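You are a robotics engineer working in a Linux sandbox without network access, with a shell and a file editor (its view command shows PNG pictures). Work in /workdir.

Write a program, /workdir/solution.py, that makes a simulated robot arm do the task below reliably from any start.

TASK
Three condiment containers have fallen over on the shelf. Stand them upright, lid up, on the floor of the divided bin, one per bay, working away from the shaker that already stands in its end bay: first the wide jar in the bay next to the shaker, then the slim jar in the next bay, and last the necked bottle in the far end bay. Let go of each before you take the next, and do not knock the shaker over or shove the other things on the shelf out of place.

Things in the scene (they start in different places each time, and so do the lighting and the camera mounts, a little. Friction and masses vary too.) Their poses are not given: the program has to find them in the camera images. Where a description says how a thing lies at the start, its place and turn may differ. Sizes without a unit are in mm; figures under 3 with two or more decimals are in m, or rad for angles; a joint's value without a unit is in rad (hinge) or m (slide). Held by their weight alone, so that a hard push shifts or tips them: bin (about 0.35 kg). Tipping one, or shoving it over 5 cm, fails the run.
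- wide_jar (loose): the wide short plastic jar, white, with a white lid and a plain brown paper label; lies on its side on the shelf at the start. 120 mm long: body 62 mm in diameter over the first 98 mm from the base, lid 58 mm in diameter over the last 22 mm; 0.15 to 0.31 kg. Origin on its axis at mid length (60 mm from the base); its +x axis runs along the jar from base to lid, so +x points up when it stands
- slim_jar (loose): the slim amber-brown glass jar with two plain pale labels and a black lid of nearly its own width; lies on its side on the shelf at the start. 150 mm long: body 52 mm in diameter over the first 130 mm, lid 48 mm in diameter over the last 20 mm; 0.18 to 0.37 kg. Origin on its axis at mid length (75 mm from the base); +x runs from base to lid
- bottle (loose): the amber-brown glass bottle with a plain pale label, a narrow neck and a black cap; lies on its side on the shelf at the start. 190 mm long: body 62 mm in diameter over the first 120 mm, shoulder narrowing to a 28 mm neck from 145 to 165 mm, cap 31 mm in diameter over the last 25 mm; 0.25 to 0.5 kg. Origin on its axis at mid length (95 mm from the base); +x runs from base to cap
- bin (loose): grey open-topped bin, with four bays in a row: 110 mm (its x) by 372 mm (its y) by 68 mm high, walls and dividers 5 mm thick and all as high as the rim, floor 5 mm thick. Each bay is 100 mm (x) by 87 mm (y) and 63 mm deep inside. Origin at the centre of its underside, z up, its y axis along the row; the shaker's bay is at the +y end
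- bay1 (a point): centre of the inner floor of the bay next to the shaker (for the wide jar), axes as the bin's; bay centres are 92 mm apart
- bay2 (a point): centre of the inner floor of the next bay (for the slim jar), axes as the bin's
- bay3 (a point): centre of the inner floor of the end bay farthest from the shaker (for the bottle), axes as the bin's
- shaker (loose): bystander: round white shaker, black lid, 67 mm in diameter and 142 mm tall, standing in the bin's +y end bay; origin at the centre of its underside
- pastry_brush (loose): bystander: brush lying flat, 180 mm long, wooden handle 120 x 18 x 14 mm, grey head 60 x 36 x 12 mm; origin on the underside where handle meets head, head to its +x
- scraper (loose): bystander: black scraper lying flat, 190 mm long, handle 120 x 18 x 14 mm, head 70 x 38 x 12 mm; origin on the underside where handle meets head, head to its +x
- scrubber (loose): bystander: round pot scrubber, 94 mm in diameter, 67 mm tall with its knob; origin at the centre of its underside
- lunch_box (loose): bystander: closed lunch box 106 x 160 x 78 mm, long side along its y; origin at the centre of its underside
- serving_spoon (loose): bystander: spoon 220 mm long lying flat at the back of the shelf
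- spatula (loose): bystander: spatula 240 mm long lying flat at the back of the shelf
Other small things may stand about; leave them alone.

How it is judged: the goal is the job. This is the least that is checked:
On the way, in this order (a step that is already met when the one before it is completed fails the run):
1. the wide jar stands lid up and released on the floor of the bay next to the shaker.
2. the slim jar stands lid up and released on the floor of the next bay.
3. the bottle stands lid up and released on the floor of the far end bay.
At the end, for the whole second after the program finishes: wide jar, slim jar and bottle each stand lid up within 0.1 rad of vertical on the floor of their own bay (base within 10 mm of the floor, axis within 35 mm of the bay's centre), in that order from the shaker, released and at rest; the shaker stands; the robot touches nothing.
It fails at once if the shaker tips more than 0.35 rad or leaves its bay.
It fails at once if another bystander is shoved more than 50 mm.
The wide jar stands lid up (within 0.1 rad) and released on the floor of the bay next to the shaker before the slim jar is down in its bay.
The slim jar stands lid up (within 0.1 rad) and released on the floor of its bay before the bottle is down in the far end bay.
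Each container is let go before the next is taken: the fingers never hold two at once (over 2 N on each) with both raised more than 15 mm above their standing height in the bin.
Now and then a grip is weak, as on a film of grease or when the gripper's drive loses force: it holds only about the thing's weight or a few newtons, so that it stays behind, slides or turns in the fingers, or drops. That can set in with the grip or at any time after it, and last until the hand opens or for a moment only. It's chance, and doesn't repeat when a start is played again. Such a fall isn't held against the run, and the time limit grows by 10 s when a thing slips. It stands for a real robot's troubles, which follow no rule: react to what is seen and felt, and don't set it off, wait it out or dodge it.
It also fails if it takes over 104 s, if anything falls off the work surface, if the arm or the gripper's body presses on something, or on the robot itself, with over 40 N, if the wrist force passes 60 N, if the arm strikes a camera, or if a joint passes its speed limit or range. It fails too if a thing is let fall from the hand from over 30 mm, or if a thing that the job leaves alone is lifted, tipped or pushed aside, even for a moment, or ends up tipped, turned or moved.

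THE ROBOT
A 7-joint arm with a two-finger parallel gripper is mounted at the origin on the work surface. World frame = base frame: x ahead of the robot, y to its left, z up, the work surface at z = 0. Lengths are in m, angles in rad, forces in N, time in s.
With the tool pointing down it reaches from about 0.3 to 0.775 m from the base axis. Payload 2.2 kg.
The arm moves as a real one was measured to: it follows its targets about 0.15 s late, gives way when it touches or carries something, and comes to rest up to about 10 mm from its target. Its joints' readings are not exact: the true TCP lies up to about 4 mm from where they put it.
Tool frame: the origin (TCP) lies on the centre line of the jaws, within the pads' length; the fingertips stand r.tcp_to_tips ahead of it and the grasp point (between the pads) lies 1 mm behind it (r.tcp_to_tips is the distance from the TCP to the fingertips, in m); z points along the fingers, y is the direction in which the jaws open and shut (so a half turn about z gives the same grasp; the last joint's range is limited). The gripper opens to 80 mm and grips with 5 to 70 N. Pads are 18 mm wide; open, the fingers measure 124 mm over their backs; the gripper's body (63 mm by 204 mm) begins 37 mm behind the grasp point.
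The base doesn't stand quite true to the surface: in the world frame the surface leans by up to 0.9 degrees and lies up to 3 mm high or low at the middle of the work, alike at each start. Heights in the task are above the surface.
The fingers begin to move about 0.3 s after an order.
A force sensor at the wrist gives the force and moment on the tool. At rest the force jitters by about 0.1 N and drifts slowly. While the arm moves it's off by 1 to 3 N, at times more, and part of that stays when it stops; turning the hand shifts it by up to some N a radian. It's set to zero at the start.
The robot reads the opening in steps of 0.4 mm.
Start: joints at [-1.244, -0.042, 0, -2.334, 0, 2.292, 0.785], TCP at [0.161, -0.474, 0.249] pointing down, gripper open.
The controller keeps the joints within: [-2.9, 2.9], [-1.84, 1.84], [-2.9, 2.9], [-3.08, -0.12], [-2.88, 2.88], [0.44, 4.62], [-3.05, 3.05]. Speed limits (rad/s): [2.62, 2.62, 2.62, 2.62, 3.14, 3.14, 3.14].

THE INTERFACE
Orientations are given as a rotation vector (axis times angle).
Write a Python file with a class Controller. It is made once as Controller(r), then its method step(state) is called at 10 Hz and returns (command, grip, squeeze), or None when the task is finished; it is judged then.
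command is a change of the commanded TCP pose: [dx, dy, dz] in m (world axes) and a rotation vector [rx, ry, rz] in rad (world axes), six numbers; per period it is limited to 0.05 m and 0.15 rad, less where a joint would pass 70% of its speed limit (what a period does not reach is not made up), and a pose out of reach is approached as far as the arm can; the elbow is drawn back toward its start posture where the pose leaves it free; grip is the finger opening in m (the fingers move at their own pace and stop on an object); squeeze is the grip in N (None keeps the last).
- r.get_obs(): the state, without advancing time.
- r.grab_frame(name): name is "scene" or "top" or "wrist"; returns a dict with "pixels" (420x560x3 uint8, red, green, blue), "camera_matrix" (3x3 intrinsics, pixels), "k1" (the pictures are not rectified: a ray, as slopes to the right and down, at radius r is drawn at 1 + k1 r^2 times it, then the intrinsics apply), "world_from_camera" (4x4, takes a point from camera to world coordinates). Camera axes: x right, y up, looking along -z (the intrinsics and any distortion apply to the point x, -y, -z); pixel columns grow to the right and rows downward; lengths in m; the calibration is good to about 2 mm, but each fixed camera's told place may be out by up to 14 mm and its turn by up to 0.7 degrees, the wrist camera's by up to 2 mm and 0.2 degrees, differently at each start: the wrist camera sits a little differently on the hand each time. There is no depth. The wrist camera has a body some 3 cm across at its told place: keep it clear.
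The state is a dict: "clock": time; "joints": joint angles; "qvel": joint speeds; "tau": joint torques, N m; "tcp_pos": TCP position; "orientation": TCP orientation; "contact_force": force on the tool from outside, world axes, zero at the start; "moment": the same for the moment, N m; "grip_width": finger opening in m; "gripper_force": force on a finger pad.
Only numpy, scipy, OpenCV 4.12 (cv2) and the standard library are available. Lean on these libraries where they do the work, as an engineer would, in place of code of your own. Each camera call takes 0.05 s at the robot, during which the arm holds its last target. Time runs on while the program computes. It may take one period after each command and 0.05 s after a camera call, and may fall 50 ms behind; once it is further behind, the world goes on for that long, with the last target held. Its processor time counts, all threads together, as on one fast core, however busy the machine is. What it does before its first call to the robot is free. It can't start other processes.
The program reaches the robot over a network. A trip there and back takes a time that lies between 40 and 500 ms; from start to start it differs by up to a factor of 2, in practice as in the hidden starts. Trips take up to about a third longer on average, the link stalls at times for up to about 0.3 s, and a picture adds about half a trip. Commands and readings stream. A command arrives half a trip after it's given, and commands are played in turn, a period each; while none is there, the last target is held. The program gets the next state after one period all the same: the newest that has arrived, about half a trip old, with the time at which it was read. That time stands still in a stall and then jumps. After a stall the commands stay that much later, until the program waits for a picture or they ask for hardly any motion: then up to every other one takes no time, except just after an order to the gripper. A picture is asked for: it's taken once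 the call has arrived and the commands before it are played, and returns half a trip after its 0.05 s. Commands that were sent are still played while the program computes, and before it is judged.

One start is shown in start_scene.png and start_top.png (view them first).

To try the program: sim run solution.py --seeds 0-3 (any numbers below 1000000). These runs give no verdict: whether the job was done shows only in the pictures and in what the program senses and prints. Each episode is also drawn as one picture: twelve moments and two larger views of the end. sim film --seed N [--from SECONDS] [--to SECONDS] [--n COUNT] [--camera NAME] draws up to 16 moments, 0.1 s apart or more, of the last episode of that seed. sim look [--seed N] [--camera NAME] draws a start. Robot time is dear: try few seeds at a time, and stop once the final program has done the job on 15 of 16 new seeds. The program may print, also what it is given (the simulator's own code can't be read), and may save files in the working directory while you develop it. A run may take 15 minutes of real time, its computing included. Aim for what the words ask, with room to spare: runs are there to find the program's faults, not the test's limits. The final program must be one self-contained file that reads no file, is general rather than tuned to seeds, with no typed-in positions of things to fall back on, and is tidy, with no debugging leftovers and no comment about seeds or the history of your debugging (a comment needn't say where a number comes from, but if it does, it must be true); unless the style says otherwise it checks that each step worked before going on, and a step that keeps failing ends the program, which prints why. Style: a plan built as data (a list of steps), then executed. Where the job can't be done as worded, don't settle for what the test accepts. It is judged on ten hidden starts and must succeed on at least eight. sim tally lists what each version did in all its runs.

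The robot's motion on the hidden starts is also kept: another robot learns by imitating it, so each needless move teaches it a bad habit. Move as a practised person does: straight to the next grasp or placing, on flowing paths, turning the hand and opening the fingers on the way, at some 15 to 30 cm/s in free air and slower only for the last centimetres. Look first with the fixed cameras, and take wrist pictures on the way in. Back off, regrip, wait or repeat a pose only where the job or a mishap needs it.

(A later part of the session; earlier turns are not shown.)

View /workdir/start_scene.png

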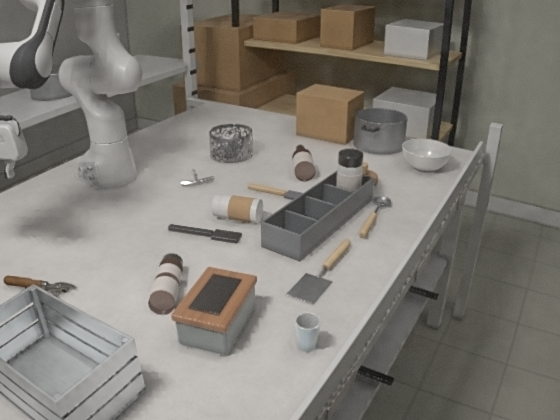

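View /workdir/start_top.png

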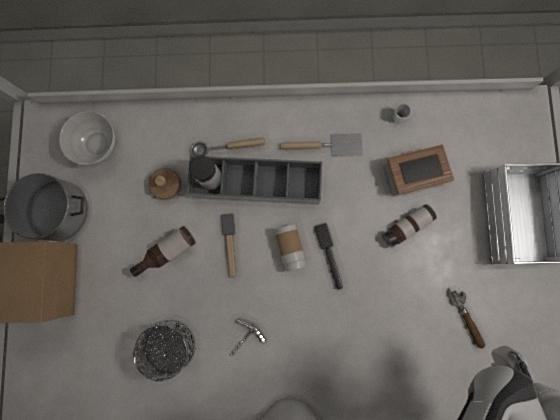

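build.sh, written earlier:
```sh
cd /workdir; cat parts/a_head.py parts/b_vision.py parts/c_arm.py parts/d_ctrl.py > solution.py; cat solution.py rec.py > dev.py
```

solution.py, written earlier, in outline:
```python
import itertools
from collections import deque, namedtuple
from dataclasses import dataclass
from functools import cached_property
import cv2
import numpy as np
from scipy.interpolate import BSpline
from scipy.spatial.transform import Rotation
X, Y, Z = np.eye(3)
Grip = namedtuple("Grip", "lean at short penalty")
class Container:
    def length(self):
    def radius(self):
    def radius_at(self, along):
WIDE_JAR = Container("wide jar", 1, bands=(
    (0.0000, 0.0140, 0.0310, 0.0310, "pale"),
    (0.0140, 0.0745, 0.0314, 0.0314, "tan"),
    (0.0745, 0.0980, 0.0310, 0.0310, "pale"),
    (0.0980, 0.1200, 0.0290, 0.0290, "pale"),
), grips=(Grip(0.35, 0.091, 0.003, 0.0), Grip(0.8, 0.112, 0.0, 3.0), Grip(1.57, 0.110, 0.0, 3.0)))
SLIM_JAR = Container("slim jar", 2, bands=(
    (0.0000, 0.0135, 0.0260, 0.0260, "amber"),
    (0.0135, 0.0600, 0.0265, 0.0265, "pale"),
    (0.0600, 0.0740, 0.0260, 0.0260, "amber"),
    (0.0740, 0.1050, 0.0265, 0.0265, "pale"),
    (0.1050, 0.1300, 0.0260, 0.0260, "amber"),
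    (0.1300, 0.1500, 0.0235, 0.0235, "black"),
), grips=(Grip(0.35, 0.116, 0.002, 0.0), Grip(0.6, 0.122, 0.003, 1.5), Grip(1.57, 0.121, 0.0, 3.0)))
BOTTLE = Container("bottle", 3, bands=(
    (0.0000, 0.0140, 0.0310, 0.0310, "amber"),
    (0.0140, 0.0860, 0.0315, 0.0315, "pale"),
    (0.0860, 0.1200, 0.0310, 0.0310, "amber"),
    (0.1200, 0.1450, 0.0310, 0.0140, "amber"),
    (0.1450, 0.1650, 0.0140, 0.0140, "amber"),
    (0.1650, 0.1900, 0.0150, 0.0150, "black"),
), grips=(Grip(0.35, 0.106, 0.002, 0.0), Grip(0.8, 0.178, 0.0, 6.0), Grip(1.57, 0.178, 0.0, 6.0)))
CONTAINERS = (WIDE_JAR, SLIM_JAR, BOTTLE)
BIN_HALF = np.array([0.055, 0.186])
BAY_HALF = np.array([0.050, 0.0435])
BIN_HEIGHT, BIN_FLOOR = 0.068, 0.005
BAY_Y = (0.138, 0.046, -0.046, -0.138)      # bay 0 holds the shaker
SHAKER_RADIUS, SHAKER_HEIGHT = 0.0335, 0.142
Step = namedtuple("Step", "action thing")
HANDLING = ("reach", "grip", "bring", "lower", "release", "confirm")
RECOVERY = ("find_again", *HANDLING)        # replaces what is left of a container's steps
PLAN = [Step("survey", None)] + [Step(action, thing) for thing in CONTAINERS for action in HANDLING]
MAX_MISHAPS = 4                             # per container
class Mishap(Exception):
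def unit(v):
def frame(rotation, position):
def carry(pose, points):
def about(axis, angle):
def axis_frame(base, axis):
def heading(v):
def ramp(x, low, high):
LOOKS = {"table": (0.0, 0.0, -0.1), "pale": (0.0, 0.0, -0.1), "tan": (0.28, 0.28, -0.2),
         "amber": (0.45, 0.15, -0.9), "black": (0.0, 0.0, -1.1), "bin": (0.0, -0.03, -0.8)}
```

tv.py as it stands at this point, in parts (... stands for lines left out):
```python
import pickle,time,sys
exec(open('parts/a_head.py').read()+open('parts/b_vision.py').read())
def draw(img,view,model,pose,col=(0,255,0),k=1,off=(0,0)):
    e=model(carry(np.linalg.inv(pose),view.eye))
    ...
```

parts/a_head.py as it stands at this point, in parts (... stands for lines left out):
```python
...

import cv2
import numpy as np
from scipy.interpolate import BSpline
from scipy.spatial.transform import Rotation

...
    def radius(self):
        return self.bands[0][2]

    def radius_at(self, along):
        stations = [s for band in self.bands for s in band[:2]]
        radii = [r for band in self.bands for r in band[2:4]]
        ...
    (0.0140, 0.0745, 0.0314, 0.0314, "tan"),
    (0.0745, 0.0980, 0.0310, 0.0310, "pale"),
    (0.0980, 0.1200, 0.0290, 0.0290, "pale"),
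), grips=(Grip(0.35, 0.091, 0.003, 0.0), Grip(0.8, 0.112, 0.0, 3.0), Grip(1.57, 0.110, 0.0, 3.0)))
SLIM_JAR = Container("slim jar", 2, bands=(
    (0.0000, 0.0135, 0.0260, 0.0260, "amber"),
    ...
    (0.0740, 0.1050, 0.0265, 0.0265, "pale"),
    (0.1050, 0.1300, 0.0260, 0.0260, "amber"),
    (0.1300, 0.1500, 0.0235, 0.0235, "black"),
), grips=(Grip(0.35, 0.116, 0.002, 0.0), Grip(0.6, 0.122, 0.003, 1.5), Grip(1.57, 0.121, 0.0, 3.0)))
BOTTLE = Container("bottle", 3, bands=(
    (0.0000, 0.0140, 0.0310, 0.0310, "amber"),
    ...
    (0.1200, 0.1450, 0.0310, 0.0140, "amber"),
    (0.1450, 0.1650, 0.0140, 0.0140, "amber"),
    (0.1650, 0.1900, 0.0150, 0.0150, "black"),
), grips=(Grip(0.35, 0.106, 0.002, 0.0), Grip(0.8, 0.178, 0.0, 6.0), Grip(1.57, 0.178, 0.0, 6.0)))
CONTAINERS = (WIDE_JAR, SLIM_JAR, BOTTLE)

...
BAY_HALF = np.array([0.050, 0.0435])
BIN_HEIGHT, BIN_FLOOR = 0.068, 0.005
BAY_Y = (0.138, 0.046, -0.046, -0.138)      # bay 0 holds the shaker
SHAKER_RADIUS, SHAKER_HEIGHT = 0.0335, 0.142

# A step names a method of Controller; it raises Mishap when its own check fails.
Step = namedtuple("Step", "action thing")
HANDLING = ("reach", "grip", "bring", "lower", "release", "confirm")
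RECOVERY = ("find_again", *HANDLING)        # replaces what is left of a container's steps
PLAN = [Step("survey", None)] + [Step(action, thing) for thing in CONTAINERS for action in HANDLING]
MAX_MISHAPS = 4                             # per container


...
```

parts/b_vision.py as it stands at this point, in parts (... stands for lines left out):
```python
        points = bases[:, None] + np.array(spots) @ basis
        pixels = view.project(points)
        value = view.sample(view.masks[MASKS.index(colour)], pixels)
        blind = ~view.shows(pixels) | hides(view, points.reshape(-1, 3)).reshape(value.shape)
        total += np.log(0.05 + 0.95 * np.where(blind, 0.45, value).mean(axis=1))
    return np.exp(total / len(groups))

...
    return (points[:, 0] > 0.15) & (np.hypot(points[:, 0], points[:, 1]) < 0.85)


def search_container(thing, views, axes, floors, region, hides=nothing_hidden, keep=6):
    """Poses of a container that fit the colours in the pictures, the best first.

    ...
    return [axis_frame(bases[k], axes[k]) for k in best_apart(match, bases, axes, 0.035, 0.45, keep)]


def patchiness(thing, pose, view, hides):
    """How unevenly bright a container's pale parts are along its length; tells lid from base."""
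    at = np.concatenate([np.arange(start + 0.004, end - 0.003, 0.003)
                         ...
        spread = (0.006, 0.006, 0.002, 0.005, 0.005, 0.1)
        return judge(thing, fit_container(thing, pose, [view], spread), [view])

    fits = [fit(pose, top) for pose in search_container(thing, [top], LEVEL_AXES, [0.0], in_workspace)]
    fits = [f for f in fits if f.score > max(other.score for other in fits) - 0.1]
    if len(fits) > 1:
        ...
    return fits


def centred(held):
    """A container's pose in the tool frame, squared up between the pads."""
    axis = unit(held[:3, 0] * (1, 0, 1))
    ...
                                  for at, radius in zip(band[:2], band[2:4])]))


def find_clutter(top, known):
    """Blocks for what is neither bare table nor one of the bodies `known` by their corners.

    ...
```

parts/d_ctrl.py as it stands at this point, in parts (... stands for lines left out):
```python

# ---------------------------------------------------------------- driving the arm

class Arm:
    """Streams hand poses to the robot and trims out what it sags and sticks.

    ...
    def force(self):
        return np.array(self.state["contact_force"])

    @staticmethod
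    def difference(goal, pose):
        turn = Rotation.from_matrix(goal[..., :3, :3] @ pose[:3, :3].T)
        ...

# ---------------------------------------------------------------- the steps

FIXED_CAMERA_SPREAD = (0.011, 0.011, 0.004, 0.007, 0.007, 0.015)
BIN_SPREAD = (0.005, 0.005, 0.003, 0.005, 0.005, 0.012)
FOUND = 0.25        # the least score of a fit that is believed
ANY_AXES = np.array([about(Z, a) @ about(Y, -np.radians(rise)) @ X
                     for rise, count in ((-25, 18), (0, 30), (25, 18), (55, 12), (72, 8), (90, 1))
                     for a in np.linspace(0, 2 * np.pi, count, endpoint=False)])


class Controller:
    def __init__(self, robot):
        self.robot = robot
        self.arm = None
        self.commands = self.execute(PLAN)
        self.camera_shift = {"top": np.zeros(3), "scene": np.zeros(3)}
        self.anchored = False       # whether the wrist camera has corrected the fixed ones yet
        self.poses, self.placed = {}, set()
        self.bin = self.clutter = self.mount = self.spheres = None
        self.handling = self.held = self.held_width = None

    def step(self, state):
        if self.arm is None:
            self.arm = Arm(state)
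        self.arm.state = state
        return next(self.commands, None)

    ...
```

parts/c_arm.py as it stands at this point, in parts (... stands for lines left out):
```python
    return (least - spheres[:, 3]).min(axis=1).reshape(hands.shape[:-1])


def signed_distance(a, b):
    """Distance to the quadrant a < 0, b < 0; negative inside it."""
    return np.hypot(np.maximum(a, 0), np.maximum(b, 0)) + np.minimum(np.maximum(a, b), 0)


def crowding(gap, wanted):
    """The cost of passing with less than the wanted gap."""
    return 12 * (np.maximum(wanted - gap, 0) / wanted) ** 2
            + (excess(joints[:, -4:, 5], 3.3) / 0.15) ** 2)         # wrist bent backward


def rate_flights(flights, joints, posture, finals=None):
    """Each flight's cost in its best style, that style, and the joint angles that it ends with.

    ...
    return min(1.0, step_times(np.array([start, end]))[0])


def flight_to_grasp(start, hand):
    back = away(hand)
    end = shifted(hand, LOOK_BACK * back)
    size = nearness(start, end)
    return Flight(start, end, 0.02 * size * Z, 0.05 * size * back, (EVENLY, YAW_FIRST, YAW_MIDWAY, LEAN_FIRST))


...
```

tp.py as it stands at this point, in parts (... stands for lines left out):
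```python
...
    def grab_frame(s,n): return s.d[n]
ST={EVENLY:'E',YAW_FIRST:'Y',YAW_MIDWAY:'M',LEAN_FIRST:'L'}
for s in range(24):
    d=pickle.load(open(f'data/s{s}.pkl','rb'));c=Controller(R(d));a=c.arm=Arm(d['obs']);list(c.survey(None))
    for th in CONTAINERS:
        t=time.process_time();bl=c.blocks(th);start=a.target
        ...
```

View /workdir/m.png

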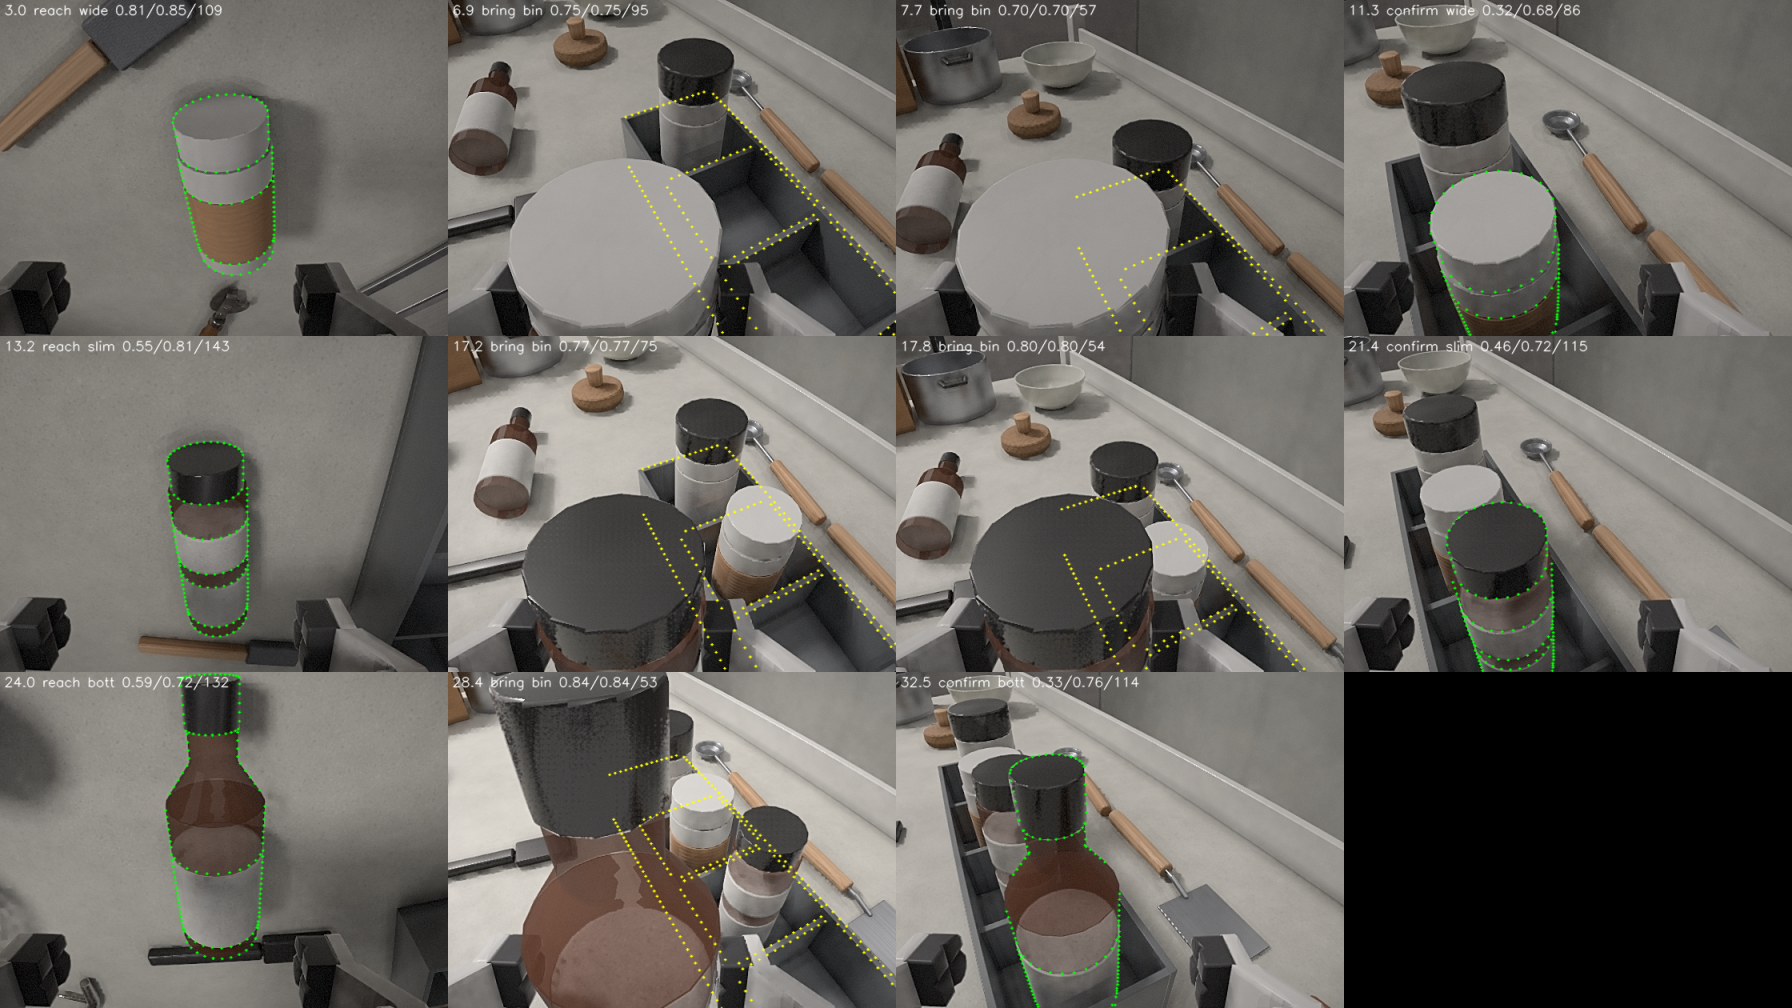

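```bash
cd /workdir; python3 - <<'E'
a=open('parts/a_head.py').read()
a=a.replace('''grips=(Grip(0.35, 0.116, 0.002, 0.0), Grip(0.6, 0.122, 0.003, 1.5), Grip(1.57, 0.121, 0.0, 3.0)))''','''grips=(Grip(0.35, 0.116, 0.002, 0.0), Grip(0.17, 0.113, 0.001, 1.5), Grip(0.6, 0.121, 0.004, 2.0),
          Grip(1.57, 0.122, 0.0, 0.0)))''')
a=a.replace("Grip(0.8, 0.178, 0.0, 6.0), Grip(1.57, 0.178, 0.0, 6.0)","Grip(0.17, 0.106, 0.002, 1.5), Grip(1.57, 0.178, 0.0, 0.0)").replace("Grip(1.57, 0.110, 0.0, 3.0)","Grip(1.57, 0.109, 0.0, 0.0)")
a=a.replace('''    def radius_at''','''    @property
    def telling_band(self):
        """The longest band whose colour stands out from the table's."""
        return max((band for band in self.bands if band[4] in ("tan", "amber")),
                   key=lambda band: band[1] - band[0])

    def radius_at''')
a=a.replace("MAX_MISHAPS = 4 ","MAX_MISHAPS = 5 ")
a=a.replace('''SHAKER_HEIGHT = 0.0335, 0.142
''','''SHAKER_HEIGHT = 0.0335, 0.142

# Wooden bystanders: the size and height of what shows from above, and the (half length,
# half width, corner radius, height) of each part.
WOODEN = {"lunch box": ((0.160, 0.106), 0.078, ((0.080, 0.053, 0.004, 0.078),)),
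          "scrubber": ((0.094, 0.094), 0.025, ((0.047, 0.047, 0.047, 0.042), (0.02, 0.02, 0.02, 0.067)))}
''')
open('parts/a_head.py','w').write(a)

b=open('parts/b_vision.py').read()
b=b.replace('''        blind = ~view.shows(pixels) | hides(view, points.reshape(-1, 3)).reshape(value.shape)
        total += np.log(0.05 + 0.95 * np.where(blind, 0.45, value).mean(axis=1))''','''        shown = view.shows(pixels) & ~hides(view, points.reshape(-1, 3)).reshape(value.shape)
        total += np.log(0.05 + 0.95 * ((value * shown).sum(axis=1) + 0.13) / (shown.sum(axis=1) + 0.2))''')
i=b.index('def search_container');j=b.index('def patchiness')
b=b[:i]+'''def search_container(thing, view, axes, floors, hides=nothing_hidden):
    """A few poses of a container that fit the colours in a picture.

    Its telling band is put on each spot of that colour, with each of the directions `axes`,
    resting on each of the heights `floors`.
    """
    start, end, radius, _, colour = thing.telling_band
    stride = max(2, round(0.008 * view.matrix[0, 0] / view.eye[2]))
    mask = view.masks[MASKS.index(colour)] * view.clear
    spots = np.argwhere(mask[::stride, ::stride] > 0.6)[:, ::-1] * stride
    if len(spots):
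        spots = spots[in_workspace(view.at_height(spots, radius))]
    if not len(spots):
        return []

    def place(spots, axes, floors):
        spot, axis, floor = (grid.ravel() for grid in np.meshgrid(
            np.arange(len(spots)), np.arange(len(axes)), floors))
        axes, middle = axes[axis], (start + end) / 2
        height = (floor + thing.radius * np.hypot(axes[:, 0], axes[:, 1]) + middle * axes[:, 2]
                  + thing.length * np.maximum(-axes[:, 2], 0))
        bases = view.at_height(spots[spot], height) - axes * middle
        return colour_match(thing, bases, axes, view, hides), bases, axes, spot

    spots = spots[::1 + len(spots) // 600]
    match, _, _, spot = place(spots, axes[::3], floors[:1])
    promising = np.argsort(-ndimage.maximum(match, spot, np.arange(len(spots))))[:70]
    match, bases, axes, _ = place(spots[promising], axes, floors)
    return [axis_frame(bases[k], axes[k]) for k in best_apart(match, bases, axes, 0.035, 0.45, 6)]


'''+b[j:]
b=b.replace("search_container(thing, [top], LEVEL_AXES, [0.0], in_workspace)","search_container(thing, top, LEVEL_AXES, [0.0])")
b=b.replace('''def centred(held)''','''ANY_AXES = np.array([about(Z, a) @ about(Y, -np.radians(rise)) @ X
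                     for rise, count in ((90, 1), (0, 36), (25, 18), (-25, 18), (60, 12), (74, 8))
                     for a in np.linspace(0, 2 * np.pi, count, endpoint=False)])


def find_anyhow(thing, view, bin_pose, hides):
    """The best fit of a container that lies, leans or stands on the table or the bin."""
    fits = [Fit(None, 0.0, 0)]
    for pose in search_container(thing, view, ANY_AXES, bin_pose[2, 3] + np.array([0, BIN_HEIGHT]), hides):
        leans = 0.1 < abs(pose[2, 0]) < 0.99
        spread = (0.007, 0.007, 0.008, 0.1, 0.1, 0.1) if leans else (0.007, 0.007, 0.004, 0.04, 0.04, 0.1)
        fit = judge(thing, fit_container(thing, pose, [view], spread, hides=hides), [view], hides)
        outline = carry(np.linalg.inv(bin_pose), container_outline(thing, fit.pose))
        by_bin = signed_distance(*(abs(outline[:, :2]) - BIN_HALF).T).min() < 0.02
        if by_bin or outline[:, 2].min() < 0.03:
            fits.append(fit._replace(score=fit.score * (0.85 if leans and not by_bin else 1.0)))
    return max(fits, key=lambda fit: fit.score)


def centred(held)''')
i=b.index('def find_clutter')
b=b[:i]+'''def block_corners(block):
    half = np.array([block.half_x, block.half_y]) + block.rounding
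    return carry(frame(about(Z, block.yaw), (block.x, block.y, 0)),
                 np.array(list(itertools.product(*zip(-half, half), (0, block.top)))))


def find_clutter(top, known):
    """Blocks for what is neither bare table nor one of the bodies `known` by their corners.

    Heights cannot be seen from above: the wooden bystanders are told by their size; of the rest,
    narrow things are taken to be flat and bulky ones tall.
    """
    def disc(size):
        return cv2.getStructuringElement(cv2.MORPH_ELLIPSE, (size, size))

    def outlines(mask):
        return cv2.findContours(mask, cv2.RETR_EXTERNAL, cv2.CHAIN_APPROX_SIMPLE)[0]

    def solid(mask, bodies):
        mask = mask.astype(np.uint8)
        for corners in bodies:
            hull = cv2.convexHull(top.project(corners).astype(np.int32))
            cv2.polylines(cv2.fillConvexPoly(mask, hull, 0), [hull], True, 0, 5)
        mask = cv2.morphologyEx(cv2.morphologyEx(mask, cv2.MORPH_CLOSE, disc(3)), cv2.MORPH_OPEN, disc(3))
        return cv2.drawContours(mask, [o for o in outlines(mask) if cv2.contourArea(o) < 8000], -1, 1, -1)

    def rectangle(outline, heights):
        ground = np.vstack([top.at_height(outline, z) for z in heights])
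        (x, y), size, angle = cv2.minAreaRect(ground[:, :2].astype(np.float32))
        return x, y, np.radians(angle + 90 * (size[1] > size[0])), np.sort(size)[::-1]

    red, yellow, light = cv2.split(top.looks)
    blocks = []
    for outline in outlines(cv2.morphologyEx(solid(red > 0.08, known), cv2.MORPH_OPEN, disc(11))):
        for expected, height, parts in WOODEN.values():
            x, y, yaw, size = rectangle(outline, [height])
            if abs(size - expected).max() < 0.014:
                blocks += [Block(x, y, yaw, a - corner, b - corner, corner, h) for a, b, corner, h in parts]

    table = cv2.medianBlur(np.clip(light * 128, 0, 255).astype(np.uint8), 61) / 128
    busy = solid((red > 0.07) | (yellow < -0.06) | (light < 0.52 * table),
                 known + [block_corners(block) for block in blocks])
    bulky = cv2.morphologyEx(busy, cv2.MORPH_OPEN, disc(19))
    for mask, height in ((bulky, 0.1), (busy & (1 - cv2.dilate(bulky, disc(7))), 0.015)):
        for outline in outlines(mask):
            x, y, yaw, size = rectangle(outline, [0.0, height])
            half = size / 2 + 0.002
            if cv2.contourArea(outline) > 25 and half[0] < 0.2:
                if mask is not bulky and half[0] < 0.075:       # a handle whose head does not show
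                    half += (0.055, 0.005)
                blocks.append(Block(x, y, yaw, *(half - half[1] / 2), half[1] / 2, height))
    return [block for block in blocks if in_workspace(block_corners(block)).any()]

'''
b=b.replace('''def ramp(''','''def signed_distance(a, b):
    """Distance to the quadrant a < 0, b < 0; negative inside it."""
    return np.hypot(np.maximum(a, 0), np.maximum(b, 0)) + np.minimum(np.maximum(a, b), 0)


def ramp(''')
open('parts/b_vision.py','w').write(b)
a=open('parts/a_head.py').read().replace("from scipy.interpolate","from scipy import ndimage\nfrom scipy.interpolate");open('parts/a_head.py','w').write(a)
c=open('parts/c_arm.py').read()
i=c.index('def signed_distance');j=c.index('def crowding');c=c[:i]+c[j:]
c=c.replace("def rate_flights","def rate_flights").replace('''def flight_to_grasp(start, hand):
    back = away(hand)
    end = shifted(hand, LOOK_BACK * back)
    size = nearness(start, end)
    return Flight(start, end, 0.02 * size * Z, 0.05 * size * back, (EVENLY, YAW_FIRST, YAW_MIDWAY, LEAN_FIRST))''','''def free_flight(start, end, back):
    size = nearness(start, end)
    return Flight(start, end, 0.02 * size * Z, 0.05 * size * back, (EVENLY, YAW_FIRST, YAW_MIDWAY, LEAN_FIRST))


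def flight_to_grasp(start, hand):
    return free_flight(start, shifted(hand, LOOK_BACK * away(hand)), away(hand))''')
open('parts/c_arm.py','w').write(c)

d=open('parts/d_ctrl.py').read()
i=d.index('FIXED_CAMERA_SPREAD =')
d=d[:i]+'''FOUND = 0.27            # the least score of a fit that is believed
EMPTY = 0.02            # fingers closer than this hold nothing
STICTION = 0.003        # how far short of its command a slow descent stops


class Controller:
    def __init__(self, robot):
        self.robot = robot
        self.commands = self.execute(PLAN)
        self.arm = self.home = self.mount = self.spheres = None
        self.camera_shift = {"top": np.zeros(3), "scene": np.zeros(3), "wrist": np.zeros(3)}
        self.anchored = False       # whether the wrist camera has corrected the fixed ones yet
        self.bin, self.clutter, self.poses = None, [], {}
        self.placed, self.disturbed = set(), set()
        self.handling = None
        self.held = self.held_width = None      # the container in the tool frame, and its width
        self.in_air = False

    def step(self, state):
        if self.arm is None:
            self.arm = Arm(state)
            self.home = self.arm.target
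        self.arm.state = state
        return next(self.commands, None)

    def execute(self, plan):
        todo, mishaps = deque(plan), dict.fromkeys(CONTAINERS, 0)
        while todo:
            action, thing = todo.popleft()
            if thing in self.placed:
                continue
            try:
                yield from getattr(self, action)(thing)
            except Mishap as mishap:
                self.report(f"{action} failed: {mishap}")
                if thing is None or mishaps[thing] == MAX_MISHAPS:
                    self.report("giving up")
                    return
                mishaps[thing] += 1
                todo = deque([Step(again, thing) for again in RECOVERY]
                             + [step for step in todo if step.thing is not thing])
        self.report("all three containers stand in their bays")

    def report(self, text):
        print(f"{self.arm.state['clock']:.1f} s: {text}")

    # ---- what is known of the scene

    def look(self, camera):
        view = View(self.robot.grab_frame(camera), self.camera_shift[camera])
        self.arm.paused()
        if camera == "wrist" and self.mount is not None:
            for side in (-1, 1):
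                view.cover(carry(self.tool_in(view), finger_corners(self.arm.width - 0.004, side)))
        return view

    def tool_in(self, wrist_view):
        return wrist_view.pose @ np.linalg.inv(self.mount)

    def shaker(self):
        """A block that holds the shaker wherever it stands in its bay."""
        x, y, z = bay_floor(self.bin, 0)
        return Block(x, y, heading(self.bin[:3, 0]), *(BAY_HALF - SHAKER_RADIUS) * 0.7, SHAKER_RADIUS,
                     z + SHAKER_HEIGHT)

    def blocks(self, but=None):
        x, y, z = self.bin[:3, 3]
        return [Block(x, y, heading(self.bin[:3, 0]), *BIN_HALF, 0.0, z + BIN_HEIGHT), self.shaker(),
                *(container_block(thing, pose) for thing, pose in self.poses.items() if thing is not but),
                *self.clutter]

    def behind_bin(self, view, points):
        """Which of the points the bin's walls hide from a camera."""
        def bay(p):
            inside = (abs(p[:, :2]) < BIN_HALF).all(axis=1)
            return np.where(inside, np.floor(p[:, 1] / (BAY_Y[0] - BAY_Y[1])), np.inf)

        local, eye = (carry(np.linalg.inv(self.bin), p) for p in (points, view.eye))
        at_rim = local + (eye - local) * ((BIN_HEIGHT - local[:, 2:]) / (eye[2] - local[:, 2:]))
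        return (local[:, 2] < BIN_HEIGHT) & (bay(local) != bay(at_rim))

    def anchor(self, shift):
        """Moves all that the fixed cameras saw by the error that the wrist camera shows in them."""
        for pose in (self.bin, *self.poses.values()):
            pose[:3, 3] += shift
        self.clutter = [b._replace(x=b.x + shift[0], y=b.y + shift[1], top=b.top + shift[2])
                        for b in self.clutter]
        self.camera_shift["top"] += shift
        self.camera_shift["scene"] += shift
        self.anchored = True

    def refit_bin(self, view, spread=0.005):
        """Corrects the bin's pose from a picture, if that shows enough of it."""
        view.cover(block_corners(self.shaker()._replace(half_x=0, half_y=0, rounding=0.028))[1::2].repeat(2, axis=0)
                   - np.tile([[0, 0, 0], [0, 0, SHAKER_HEIGHT - BIN_HEIGHT]], (4, 1)))
        for thing, pose in self.poses.items():
            outline = container_outline(thing, pose)
            outline[:, 2] = outline[:, 2].clip(min=BIN_HEIGHT if thing in self.placed else 0)
            view.cover(outline)
        fit = fit_edges(bin_edges, self.bin, [view], spread * np.array([1, 1, 0.5, 0.8, 0.8, 2.5]))
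        if fit.seen >= 35 and fit.score > 0.5:
            self.bin = fit.pose

    def from_bay_floor(self, thing):
        """How far a container's base is beside and above its bay's centre, and its tilt."""
        pose = np.linalg.inv(self.bin) @ self.poses[thing]
        x, y, z = pose[:3, 3] - (0, BAY_Y[thing.bay], BIN_FLOOR)
        return np.hypot(x, y), z, np.arccos(np.clip(pose[2, 0], -1, 1))

    def seen_standing(self, thing, view):
        """Whether a picture shows the container upright on the floor of its bay."""
        guess = axis_frame(bay_floor(self.bin, thing.bay), Z)
        fit = fit_container(thing, guess, [view], (0.008, 0.008, 0.003, 0.03, 0.03, 0.01), hides=self.behind_bin)
        if fit.seen < 25 or fit.score < 0.4 or judge(thing, fit, [view], self.behind_bin).score < 0.2:
            return False
        self.poses[thing] = fit.pose
        beside, above, tilt = self.from_bay_floor(thing)
        return beside < 0.035 and abs(above) < 0.015 and tilt < 0.1

    def measure(self, thing, view):
        """Fits the container in a wrist picture; returns how far it is from where it was thought."""
        guess, hides = self.poses[thing], self.behind_bin
        spread = (0.01, 0.01, 0.008, 0.08, 0.08, 0.1) if thing in self.disturbed else (
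            0.011, 0.011, 0.004, 0.02, 0.02, 0.07)
        fit = fit_container(thing, guess, [view], spread, hides=hides)
        doubtful, fit = fit.score < 0.62, judge(thing, fit, [view], hides)
        if doubtful or fit.score < 0.4:
            fit = max(fit, find_anyhow(thing, view, self.bin, hides), key=lambda f: f.score)
        if fit.score < FOUND:
            raise Mishap(f"the {thing.name} is not where it was seen")
        mark, axis = np.mean(thing.telling_band[:2]) * X, fit.pose[:3, 0]
        shift, turn = carry(fit.pose, mark) - carry(guess, mark), np.arccos(min(axis @ guess[:3, 0], 1))
        if not self.anchored and thing not in self.disturbed:
            self.anchor(shift)
        swing = Rotation.align_vectors(axis, guess[:3, 0])[0].as_matrix()
        self.poses[thing] = (frame(swing @ guess[:3, :3], fit.pose[:3, 3]) if turn < 0.3
                             else axis_frame(fit.pose[:3, 3], axis))
        return np.linalg.norm(shift), turn

    def slipped(self):
        return "slipped" if abs(self.arm.width - self.held_width) > 0.003 else None

    def check_hold(self, thing):
        """Measures how the container sits in the fingers, and the bin beyond it."""
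        if self.slipped():
            yield from self.arm.hold(0.6, lambda: self.arm.width < EMPTY)
        if self.arm.width < EMPTY:
            raise Mishap(f"the {thing.name} slipped out of the fingers")
        wrist = self.look("wrist")
        tool, lid = self.tool_in(wrist), thing.length * X
        fit = fit_held(thing, self.held, tool, [wrist])
        moved = np.linalg.norm(carry(fit.pose, lid) - carry(tool @ self.held, lid))
        if fit.score < 0.35 or moved > 0.006 or self.slipped():
            self.report(f"the {thing.name} has moved in the fingers")
            scene, wrist = self.look("scene"), self.look("wrist")
            tool = self.tool_in(wrist)
            fit = search_held(thing, tool, wrist, scene, self.behind_bin)
            if fit.score < 0.2:
                raise Mishap(f"the {thing.name} cannot be made out in the fingers")
        self.held, self.held_width = centred(np.linalg.inv(tool) @ fit.pose), self.arm.width
        self.poses[thing] = tool @ self.held
        self.refit_bin(wrist)

    # ---- the steps of the plan

    def survey(self, _):
        """Finds the bin, the containers and the clutter with the fixed cameras."""
        top, scene, wrist = (self.look(camera) for camera in ("top", "scene", "wrist"))
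        self.mount = np.linalg.inv(self.arm.tool) @ wrist.pose
        self.spheres = hand_spheres(self.mount[:3, 3])
        found = find_bin(top)
        if found.score < 0.3:
            raise Mishap("the top camera does not show the bin")
        self.bin = found.pose
        found = fit_edges(bin_edges, self.bin, [scene], (0.015, 0.015, 0.004, 0.005, 0.005, 0.012))
        self.camera_shift["scene"] = self.bin[:3, 3] - found.pose[:3, 3]
        scene.pose[:3, 3] += self.camera_shift["scene"]
        for thing in CONTAINERS:
            fits = find_lying(thing, top, scene)
            if not fits or fits[0].score < FOUND:
                raise Mishap(f"the top camera does not show the {thing.name}")
            self.poses[thing] = fits[0].pose
        self.clutter = find_clutter(top, [bin_corners(self.bin), *(
            container_outline(thing, pose) for thing, pose in self.poses.items())])
        yield from ()

    def reach(self, thing):
        """Flies to just short of the grasp and measures the container with the wrist camera."""
        arm = self.arm
        for _ in range(4):
            self.handling = choose_handling(thing, self.poses[thing], self.bin, arm, self.spheres,
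                                            self.blocks(but=thing))
            path = route(flight_to_grasp(arm.target, self.handling.hand), self.handling.style,
                         self.spheres, self.blocks())
            yield from arm.follow(path, LOOK_SPEED, LOOK_SPEED)
            view = self.look("wrist")
            shift, turn = self.measure(thing, view)
            if shift < (0.008 if thing in self.disturbed else 0.04) and turn < 0.3:
                self.refit_bin(view)
                return
        raise Mishap(f"the {thing.name} does not stay where it is seen")

    def grip(self, thing):
        arm, grasp = self.arm, self.handling.grasp
        hand = hand_pose(grasp_frame(self.poses[thing], grasp), arm.target[3])
        back, rest = away(hand), arm.force
        above = (arm.target - hand)[:3] @ back * back
        path = curve([arm.target, shifted(hand, 0.65 * above), shifted(hand, 0.35 * above), hand])
        arm.trim[2] = -STICTION
        if (yield from arm.follow(path, LOOK_SPEED, TOUCH_SPEED,
                                  lambda: np.linalg.norm(arm.force - rest) > 12, freedom=SIDEWAYS)):
            raise Mishap(f"the hand met something on its way to the {thing.name}")
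        if arm.off_track > 0.003 or not 0.003 < arm.distance < 0.013:
            yield from arm.hold(1.0, lambda: arm.distance < 0.003, freedom=1.0)
        arm.opening = 0.0
        yield from arm.hold(0.4, freedom=1.0)
        wanted = 2 * thing.radius_at(grasp.grip.at)
        firm = yield from arm.hold(1.0, lambda: arm.state["gripper_force"] > 0.5 * SQUEEZE)
        if abs(arm.width - wanted) > 0.006 or not firm:
            raise Mishap(f"the fingers hold {arm.width * 1000:.0f} mm with {arm.state['gripper_force']:.0f} N")
        self.held, self.held_width = centred(np.linalg.inv(arm.tool) @ self.poses[thing]), arm.width

    def bring(self, thing):
        """Lifts the container and turns it upright on the way to the front of its bay."""
        arm = self.arm
        base = carry(np.linalg.inv(self.bin), self.poses[thing][:3, 3])
        lift = LIFT + BIN_HEIGHT * ((abs(base[:2]) < BIN_HALF).all() and base[2] < BIN_HEIGHT)
        self.in_air = True

        def watch():
            if not self.slipped():
                self.poses[thing] = arm.tool @ self.held
            return self.slipped()

        for _ in range(4):
            placing = standing_hand(self.held, bay_floor(self.bin, thing.bay), self.handling.yaw)
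            path = route(flight_to_bay(arm.target, placing, self.bin, lift), self.handling.carry_style,
                         np.vstack([self.spheres, container_spheres(thing, self.held)]), self.blocks(but=thing))
            interrupted = yield from arm.follow(path, TOUCH_SPEED, LOOK_SPEED, watch)
            yield from self.check_hold(thing)
            if not interrupted and (hand_frame(arm.target) @ self.held)[2, 0] > np.cos(0.15):
                return
            lift = 0.01
        raise Mishap(f"the {thing.name} keeps turning in the fingers")

    def lower(self, thing):
        """Moves over the bay and down until the container is felt to touch the floor."""
        arm = self.arm
        for _ in range(3):
            hand = standing_hand(self.held, bay_floor(self.bin, thing.bay), arm.target[3])
            beside, above, _ = self.from_bay_floor(thing)
            if beside < 0.012 and above < BIN_HEIGHT - BIN_FLOOR - 0.01:
                control = [arm.target, (arm.target + hand) / 2]
            else:
                over = shifted(hand, (BIN_HEIGHT - BIN_FLOOR + RIM_GAP) * Z)
                control = [arm.target, np.r_[(arm.target + over)[:2] / 2, over[2:]], over, shifted(over, -0.025 * Z)]
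            outcome = yield from self.descend(thing, control + [hand])
            if outcome == "touched" and self.from_bay_floor(thing)[1] < 0.012:
                break
            self.report(f"the {thing.name} {outcome} on its way down")
            yield from self.check_hold(thing)
            beside, above, _ = self.from_bay_floor(thing)
            if beside < 0.03 and above < 0.012:
                break
        else:
            raise Mishap(f"the {thing.name} does not go into its bay")
        self.in_air = False

    def descend(self, thing, control):
        """Follows control poses down and a little beyond, until the load rests on something."""
        arm, forces = self.arm, [self.arm.force[2]]

        def outcome():
            if self.slipped():
                return "slipped"
            self.poses[thing] = arm.tool @ self.held
            forces.append(arm.force[2])
            near = arm.tool[2, 3] < control[-1][2] + 0.01
            return "touched" if forces[-1] - np.median(forces) > (2.5 if near else 6.0) else None

        result = yield from arm.follow(curve(control[:-1] + [shifted(control[-1], -0.005 * Z)]),
                                       LOOK_SPEED, TOUCH_SPEED, outcome, freedom=SIDEWAYS)
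        for _ in range(12):
            if result:
                return result
            yield arm.send(shifted(arm.target, -0.0015 * Z), freedom=0.0)
            result = outcome()
        return result or "met nothing"

    def release(self, thing):
        yield from self.let_go()
        if self.arm.width < OPEN - 0.005:
            raise Mishap(f"the fingers do not let go of the {thing.name}")

    def let_go(self):
        arm = self.arm
        arm.opening = OPEN
        yield from arm.hold(0.4)
        yield from arm.follow(np.linspace(arm.target, shifted(arm.target, RETREAT * away(arm.target)), 16),
                              TOUCH_SPEED, LOOK_SPEED, freedom=0.0)

    def confirm(self, thing):
        """Checks that the container stands in its bay."""
        view = self.look("wrist")
        if not self.seen_standing(thing, view) and not self.seen_standing(thing, self.look("scene")):
            raise Mishap(f"the {thing.name} does not stand in its bay")
        self.placed.add(thing)
        self.refit_bin(view, spread=0.003)
        yield from ()

    def find_again(self, thing):
        """Frees the hand and looks for the container: from here, from above, then from aside."""
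        arm = self.arm
        self.disturbed.add(thing)
        if self.in_air and arm.width > EMPTY:
            yield from self.put_back(thing)
        self.in_air = False
        if arm.tool[2, 3] < 0.1 or arm.width > EMPTY and arm.opening < OPEN:
            yield from self.let_go()
        arm.opening = OPEN
        x, y, _ = carry(self.poses[thing], thing.length / 2 * X)
        above = np.array([x, y, 0.3, np.clip(arm.target[3], heading((x, y)) - 1.5, heading((x, y)) + 2.5), 0, -0.2])
        above[:2] -= 0.02 * about(Z, above[3])[:2, 0]
        for vantage, cameras in ((None, ["wrist"]), (above, ["wrist", "scene", "top"]), (self.home, ["top", "scene"])):
            if vantage is not None:
                yield from self.fly(vantage, self.spheres, self.blocks())
            for camera in cameras:
                view = self.look(camera)
                if self.seen_standing(thing, view):
                    self.placed.add(thing)
                    return
                for other in self.poses.keys() - {thing}:
                    view.cover(container_outline(other, self.poses[other]))
                fit = find_anyhow(thing, view, self.bin, self.behind_bin)
                if fit.score > FOUND + 0.08 and fit.seen > 60:
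                    self.poses[thing] = axis_frame(fit.pose[:3, 3], fit.pose[:3, 0])
                    return
        raise Mishap(f"the {thing.name} is nowhere to be seen")

    def fly(self, end, spheres, blocks):
        arm = self.arm
        flight = free_flight(arm.target, end, 0.2 * Z)._replace(leave=np.clip(end[2] - arm.target[2], 0.02, 0.1) * Z)
        style = rate_flights([flight], arm.joints, arm.posture)[1][0]
        yield from arm.follow(route(flight, style, spheres, blocks), TOUCH_SPEED, LOOK_SPEED)

    def put_back(self, thing):
        """Lays a badly held container down where it was taken from."""
        hand = self.handling.hand
        yield from self.fly(shifted(hand, 0.13 * Z), np.vstack([self.spheres, container_spheres(thing, self.held)]),
                            self.blocks(but=thing))
        self.held_width = self.arm.width
        yield from self.descend(thing, [self.arm.target, shifted(hand, 0.06 * Z), hand])
'''
d=d.replace('''    @staticmethod''','''    @property
    def distance(self):
        return np.linalg.norm(self.tool[:3, 3] - self.target[:3])

    @staticmethod''')
d=d.replace('''class Arm:''','''SIDEWAYS = np.array([1, 1, 0, 1, 1, 1])     # trims everything but the height


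class Arm:''')
open('parts/d_ctrl.py','w').write(d)
E
sh build.sh; OMP_NUM_THREADS=1 python3 tp.py; cat > tc.py <<'E'
import pickle,time
from solution import *
class R:
    def __init__(s,d): s.d=d
    def grab_frame(s,n): return s.d[n]
ims=[]
for s in range(24):
    d=pickle.load(open(f'data/s{s}.pkl','rb'));c=Controller(R(d));c.arm=Arm(d['obs']);t=time.process_time();list(c.survey(None));t=time.process_time()-t
    print(s,'%.2f'%t,[round(np.degrees(heading(p[:,0]))) for p in c.poses.values()],end=' | ');v=View(d['top']);img=d['top']['pixels'][...,::-1].copy()
    for k in c.clutter: cv2.polylines(img,[cv2.convexHull(v.project(block_corners(k)).astype(np.int32))],True,(0,0,255) if k.top>.09 else (0,255,0) if k.top>.02 else (0,255,255))
    ims.append(img[90:380,30:530])
cv2.imwrite('m2.png',cv2.resize(np.vstack([np.hstack(ims[i:i+4]) for i in range(0,24,4)]),None,fx=.75,fy=.75,interpolation=cv2.INTER_AREA))
E
OMP_NUM_THREADS=1 python3 tc.py
```

View /workdir/m2.png

```text
3 wide 6.9 0.35 0 EY roll 0.00 yaw -2.15 -> 1.20 gap [122.  25.  19.  13.] q5 1.3 q3 0.6 q6 3.3 dq 3.2 room 0.23 t 0.058
4 wide 5.2 0.35 0 EY roll 0.00 yaw -1.29 -> 1.40 gap [56. 25. 25. 13.] q5 1.0 q3 0.7 q6 2.7 dq 2.6 room 0.65 t 0.048
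4 slim 5.2 0.35 0 MY roll 0.10 yaw -1.67 -> 1.00 gap [48. 13. 34. 37.] q5 1.4 q3 0.5 q6 2.8 dq 2.3 room 0.54 t 0.054
7 wide 5.0 0.35 0 EY roll 0.00 yaw -2.48 -> 1.20 gap [122.  25.  32.  13.] q5 1.3 q3 0.8 q6 3.1 dq 2.3 room 0.52 t 0.055
9 slim 5.6 0.35 0 MY roll 0.10 yaw -1.87 -> 1.20 gap [48. 12. 34. 38.] q5 1.3 q3 0.5 q6 2.9 dq 2.3 room 0.51 t 0.057
12 slim 5.4 0.17 0 EE roll -0.10 yaw 3.00 -> 1.00 gap [48. 11. 34. 24.] q5 1.6 q3 0.3 q6 3.1 dq 1.6 room 0.43 t 0.055
12 bott 8.6 0.17 0 EE roll -0.32 yaw 1.02 -> 0.80 gap [51.  8. 19. 18.] q5 1.5 q3 0.8 q6 3.1 dq 1.8 room 0.73 t 0.055
14 slim 5.6 0.35 0 LY roll 0.00 yaw -3.09 -> 1.00 gap [48. 19. 34. 32.] q5 1.4 q3 0.5 q6 2.9 dq 2.4 room 0.53 t 0.063
14 bott 5.6 0.17 0 EE roll -0.20 yaw 1.27 -> 0.80 gap [36. 14. 32. 19.] q5 1.5 q3 1.0 q6 2.9 dq 2.0 room 0.71 t 0.057
15 wide 5.3 0.35 0 EY roll 0.00 yaw -1.56 -> 1.00 gap [93. 25. 31. 13.] q5 0.5 q3 1.3 q6 3.1 dq 2.7 room 0.43 t 0.050
15 slim 6.8 0.17 0 MY roll 0.10 yaw -1.29 -> 1.00 gap [48. 10. 34. 24.] q5 1.2 q3 1.2 q6 2.8 dq 1.6 room 0.61 t 0.058
16 wide 6.5 0.35 0 ME roll 0.10 yaw 4.04 -> 1.20 gap [117.  19.  32.  13.] q5 1.6 q3 0.3 q6 3.4 dq 4.9 room 0.26 t 0.057
18 wide 5.5 0.35 0 EY roll 0.00 yaw -1.90 -> 1.20 gap [61. 24. 30. 13.] q5 0.4 q3 1.3 q6 3.0 dq 2.4 room 0.17 t 0.061
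21 slim 5.4 0.35 0 MY roll 0.00 yaw -2.00 -> 1.40 gap [48. 19. 34. 38.] q5 1.2 q3 0.5 q6 2.8 dq 2.5 room 0.51 t 0.057
22 wide 8.2 0.35 0 EE roll -0.32 yaw 1.22 -> 1.20 gap [53.  8. 24. 13.] q5 1.2 q3 1.2 q6 2.9 dq 2.0 room 0.73 t 0.058
22 slim 5.9 0.17 0 EE roll 0.10 yaw 4.45 -> 1.00 gap [48. 14. 34. 25.] q5 1.6 q3 1.0 q6 3.1 dq 1.2 room 0.07 t 0.069
0 0.38 [46, 84, 69] | 1 0.42 [48, 125, 114] | 2 0.36 [99, -156, 67] | 3 0.36 [-123, 96, 94] | 4 0.39 [-74, -96, 127] | 5 0.38 [119, -96, 66] | 6 0.37 [-168, -142, 116] | 7 0.36 [-142, 114, 71] | 8 0.35 [110, 152, 90] | 9 0.36 [67, -107, 108] | 10 0.39 [151, -62, 123] | 11 0.37 [-99, 100, 57] | 12 0.34 [-161, 172, 58] | 13 0.36 [-107, 166, 87] | 14 0.36 [74, -177, 73] | 15 0.35 [-90, -74, 124] | 16 0.34 [-129, -57, 63] | 17 0.34 [128, 159, 66] | 18 0.36 [-109, 69, 103] | 19 0.36 [152, -135, 116] | 20 0.39 [115, -109, 76] | 21 0.34 [-135, -115, 76] | 22 0.34 [70, -105, 117] | 23 0.40 [137, 141, 101] |
```

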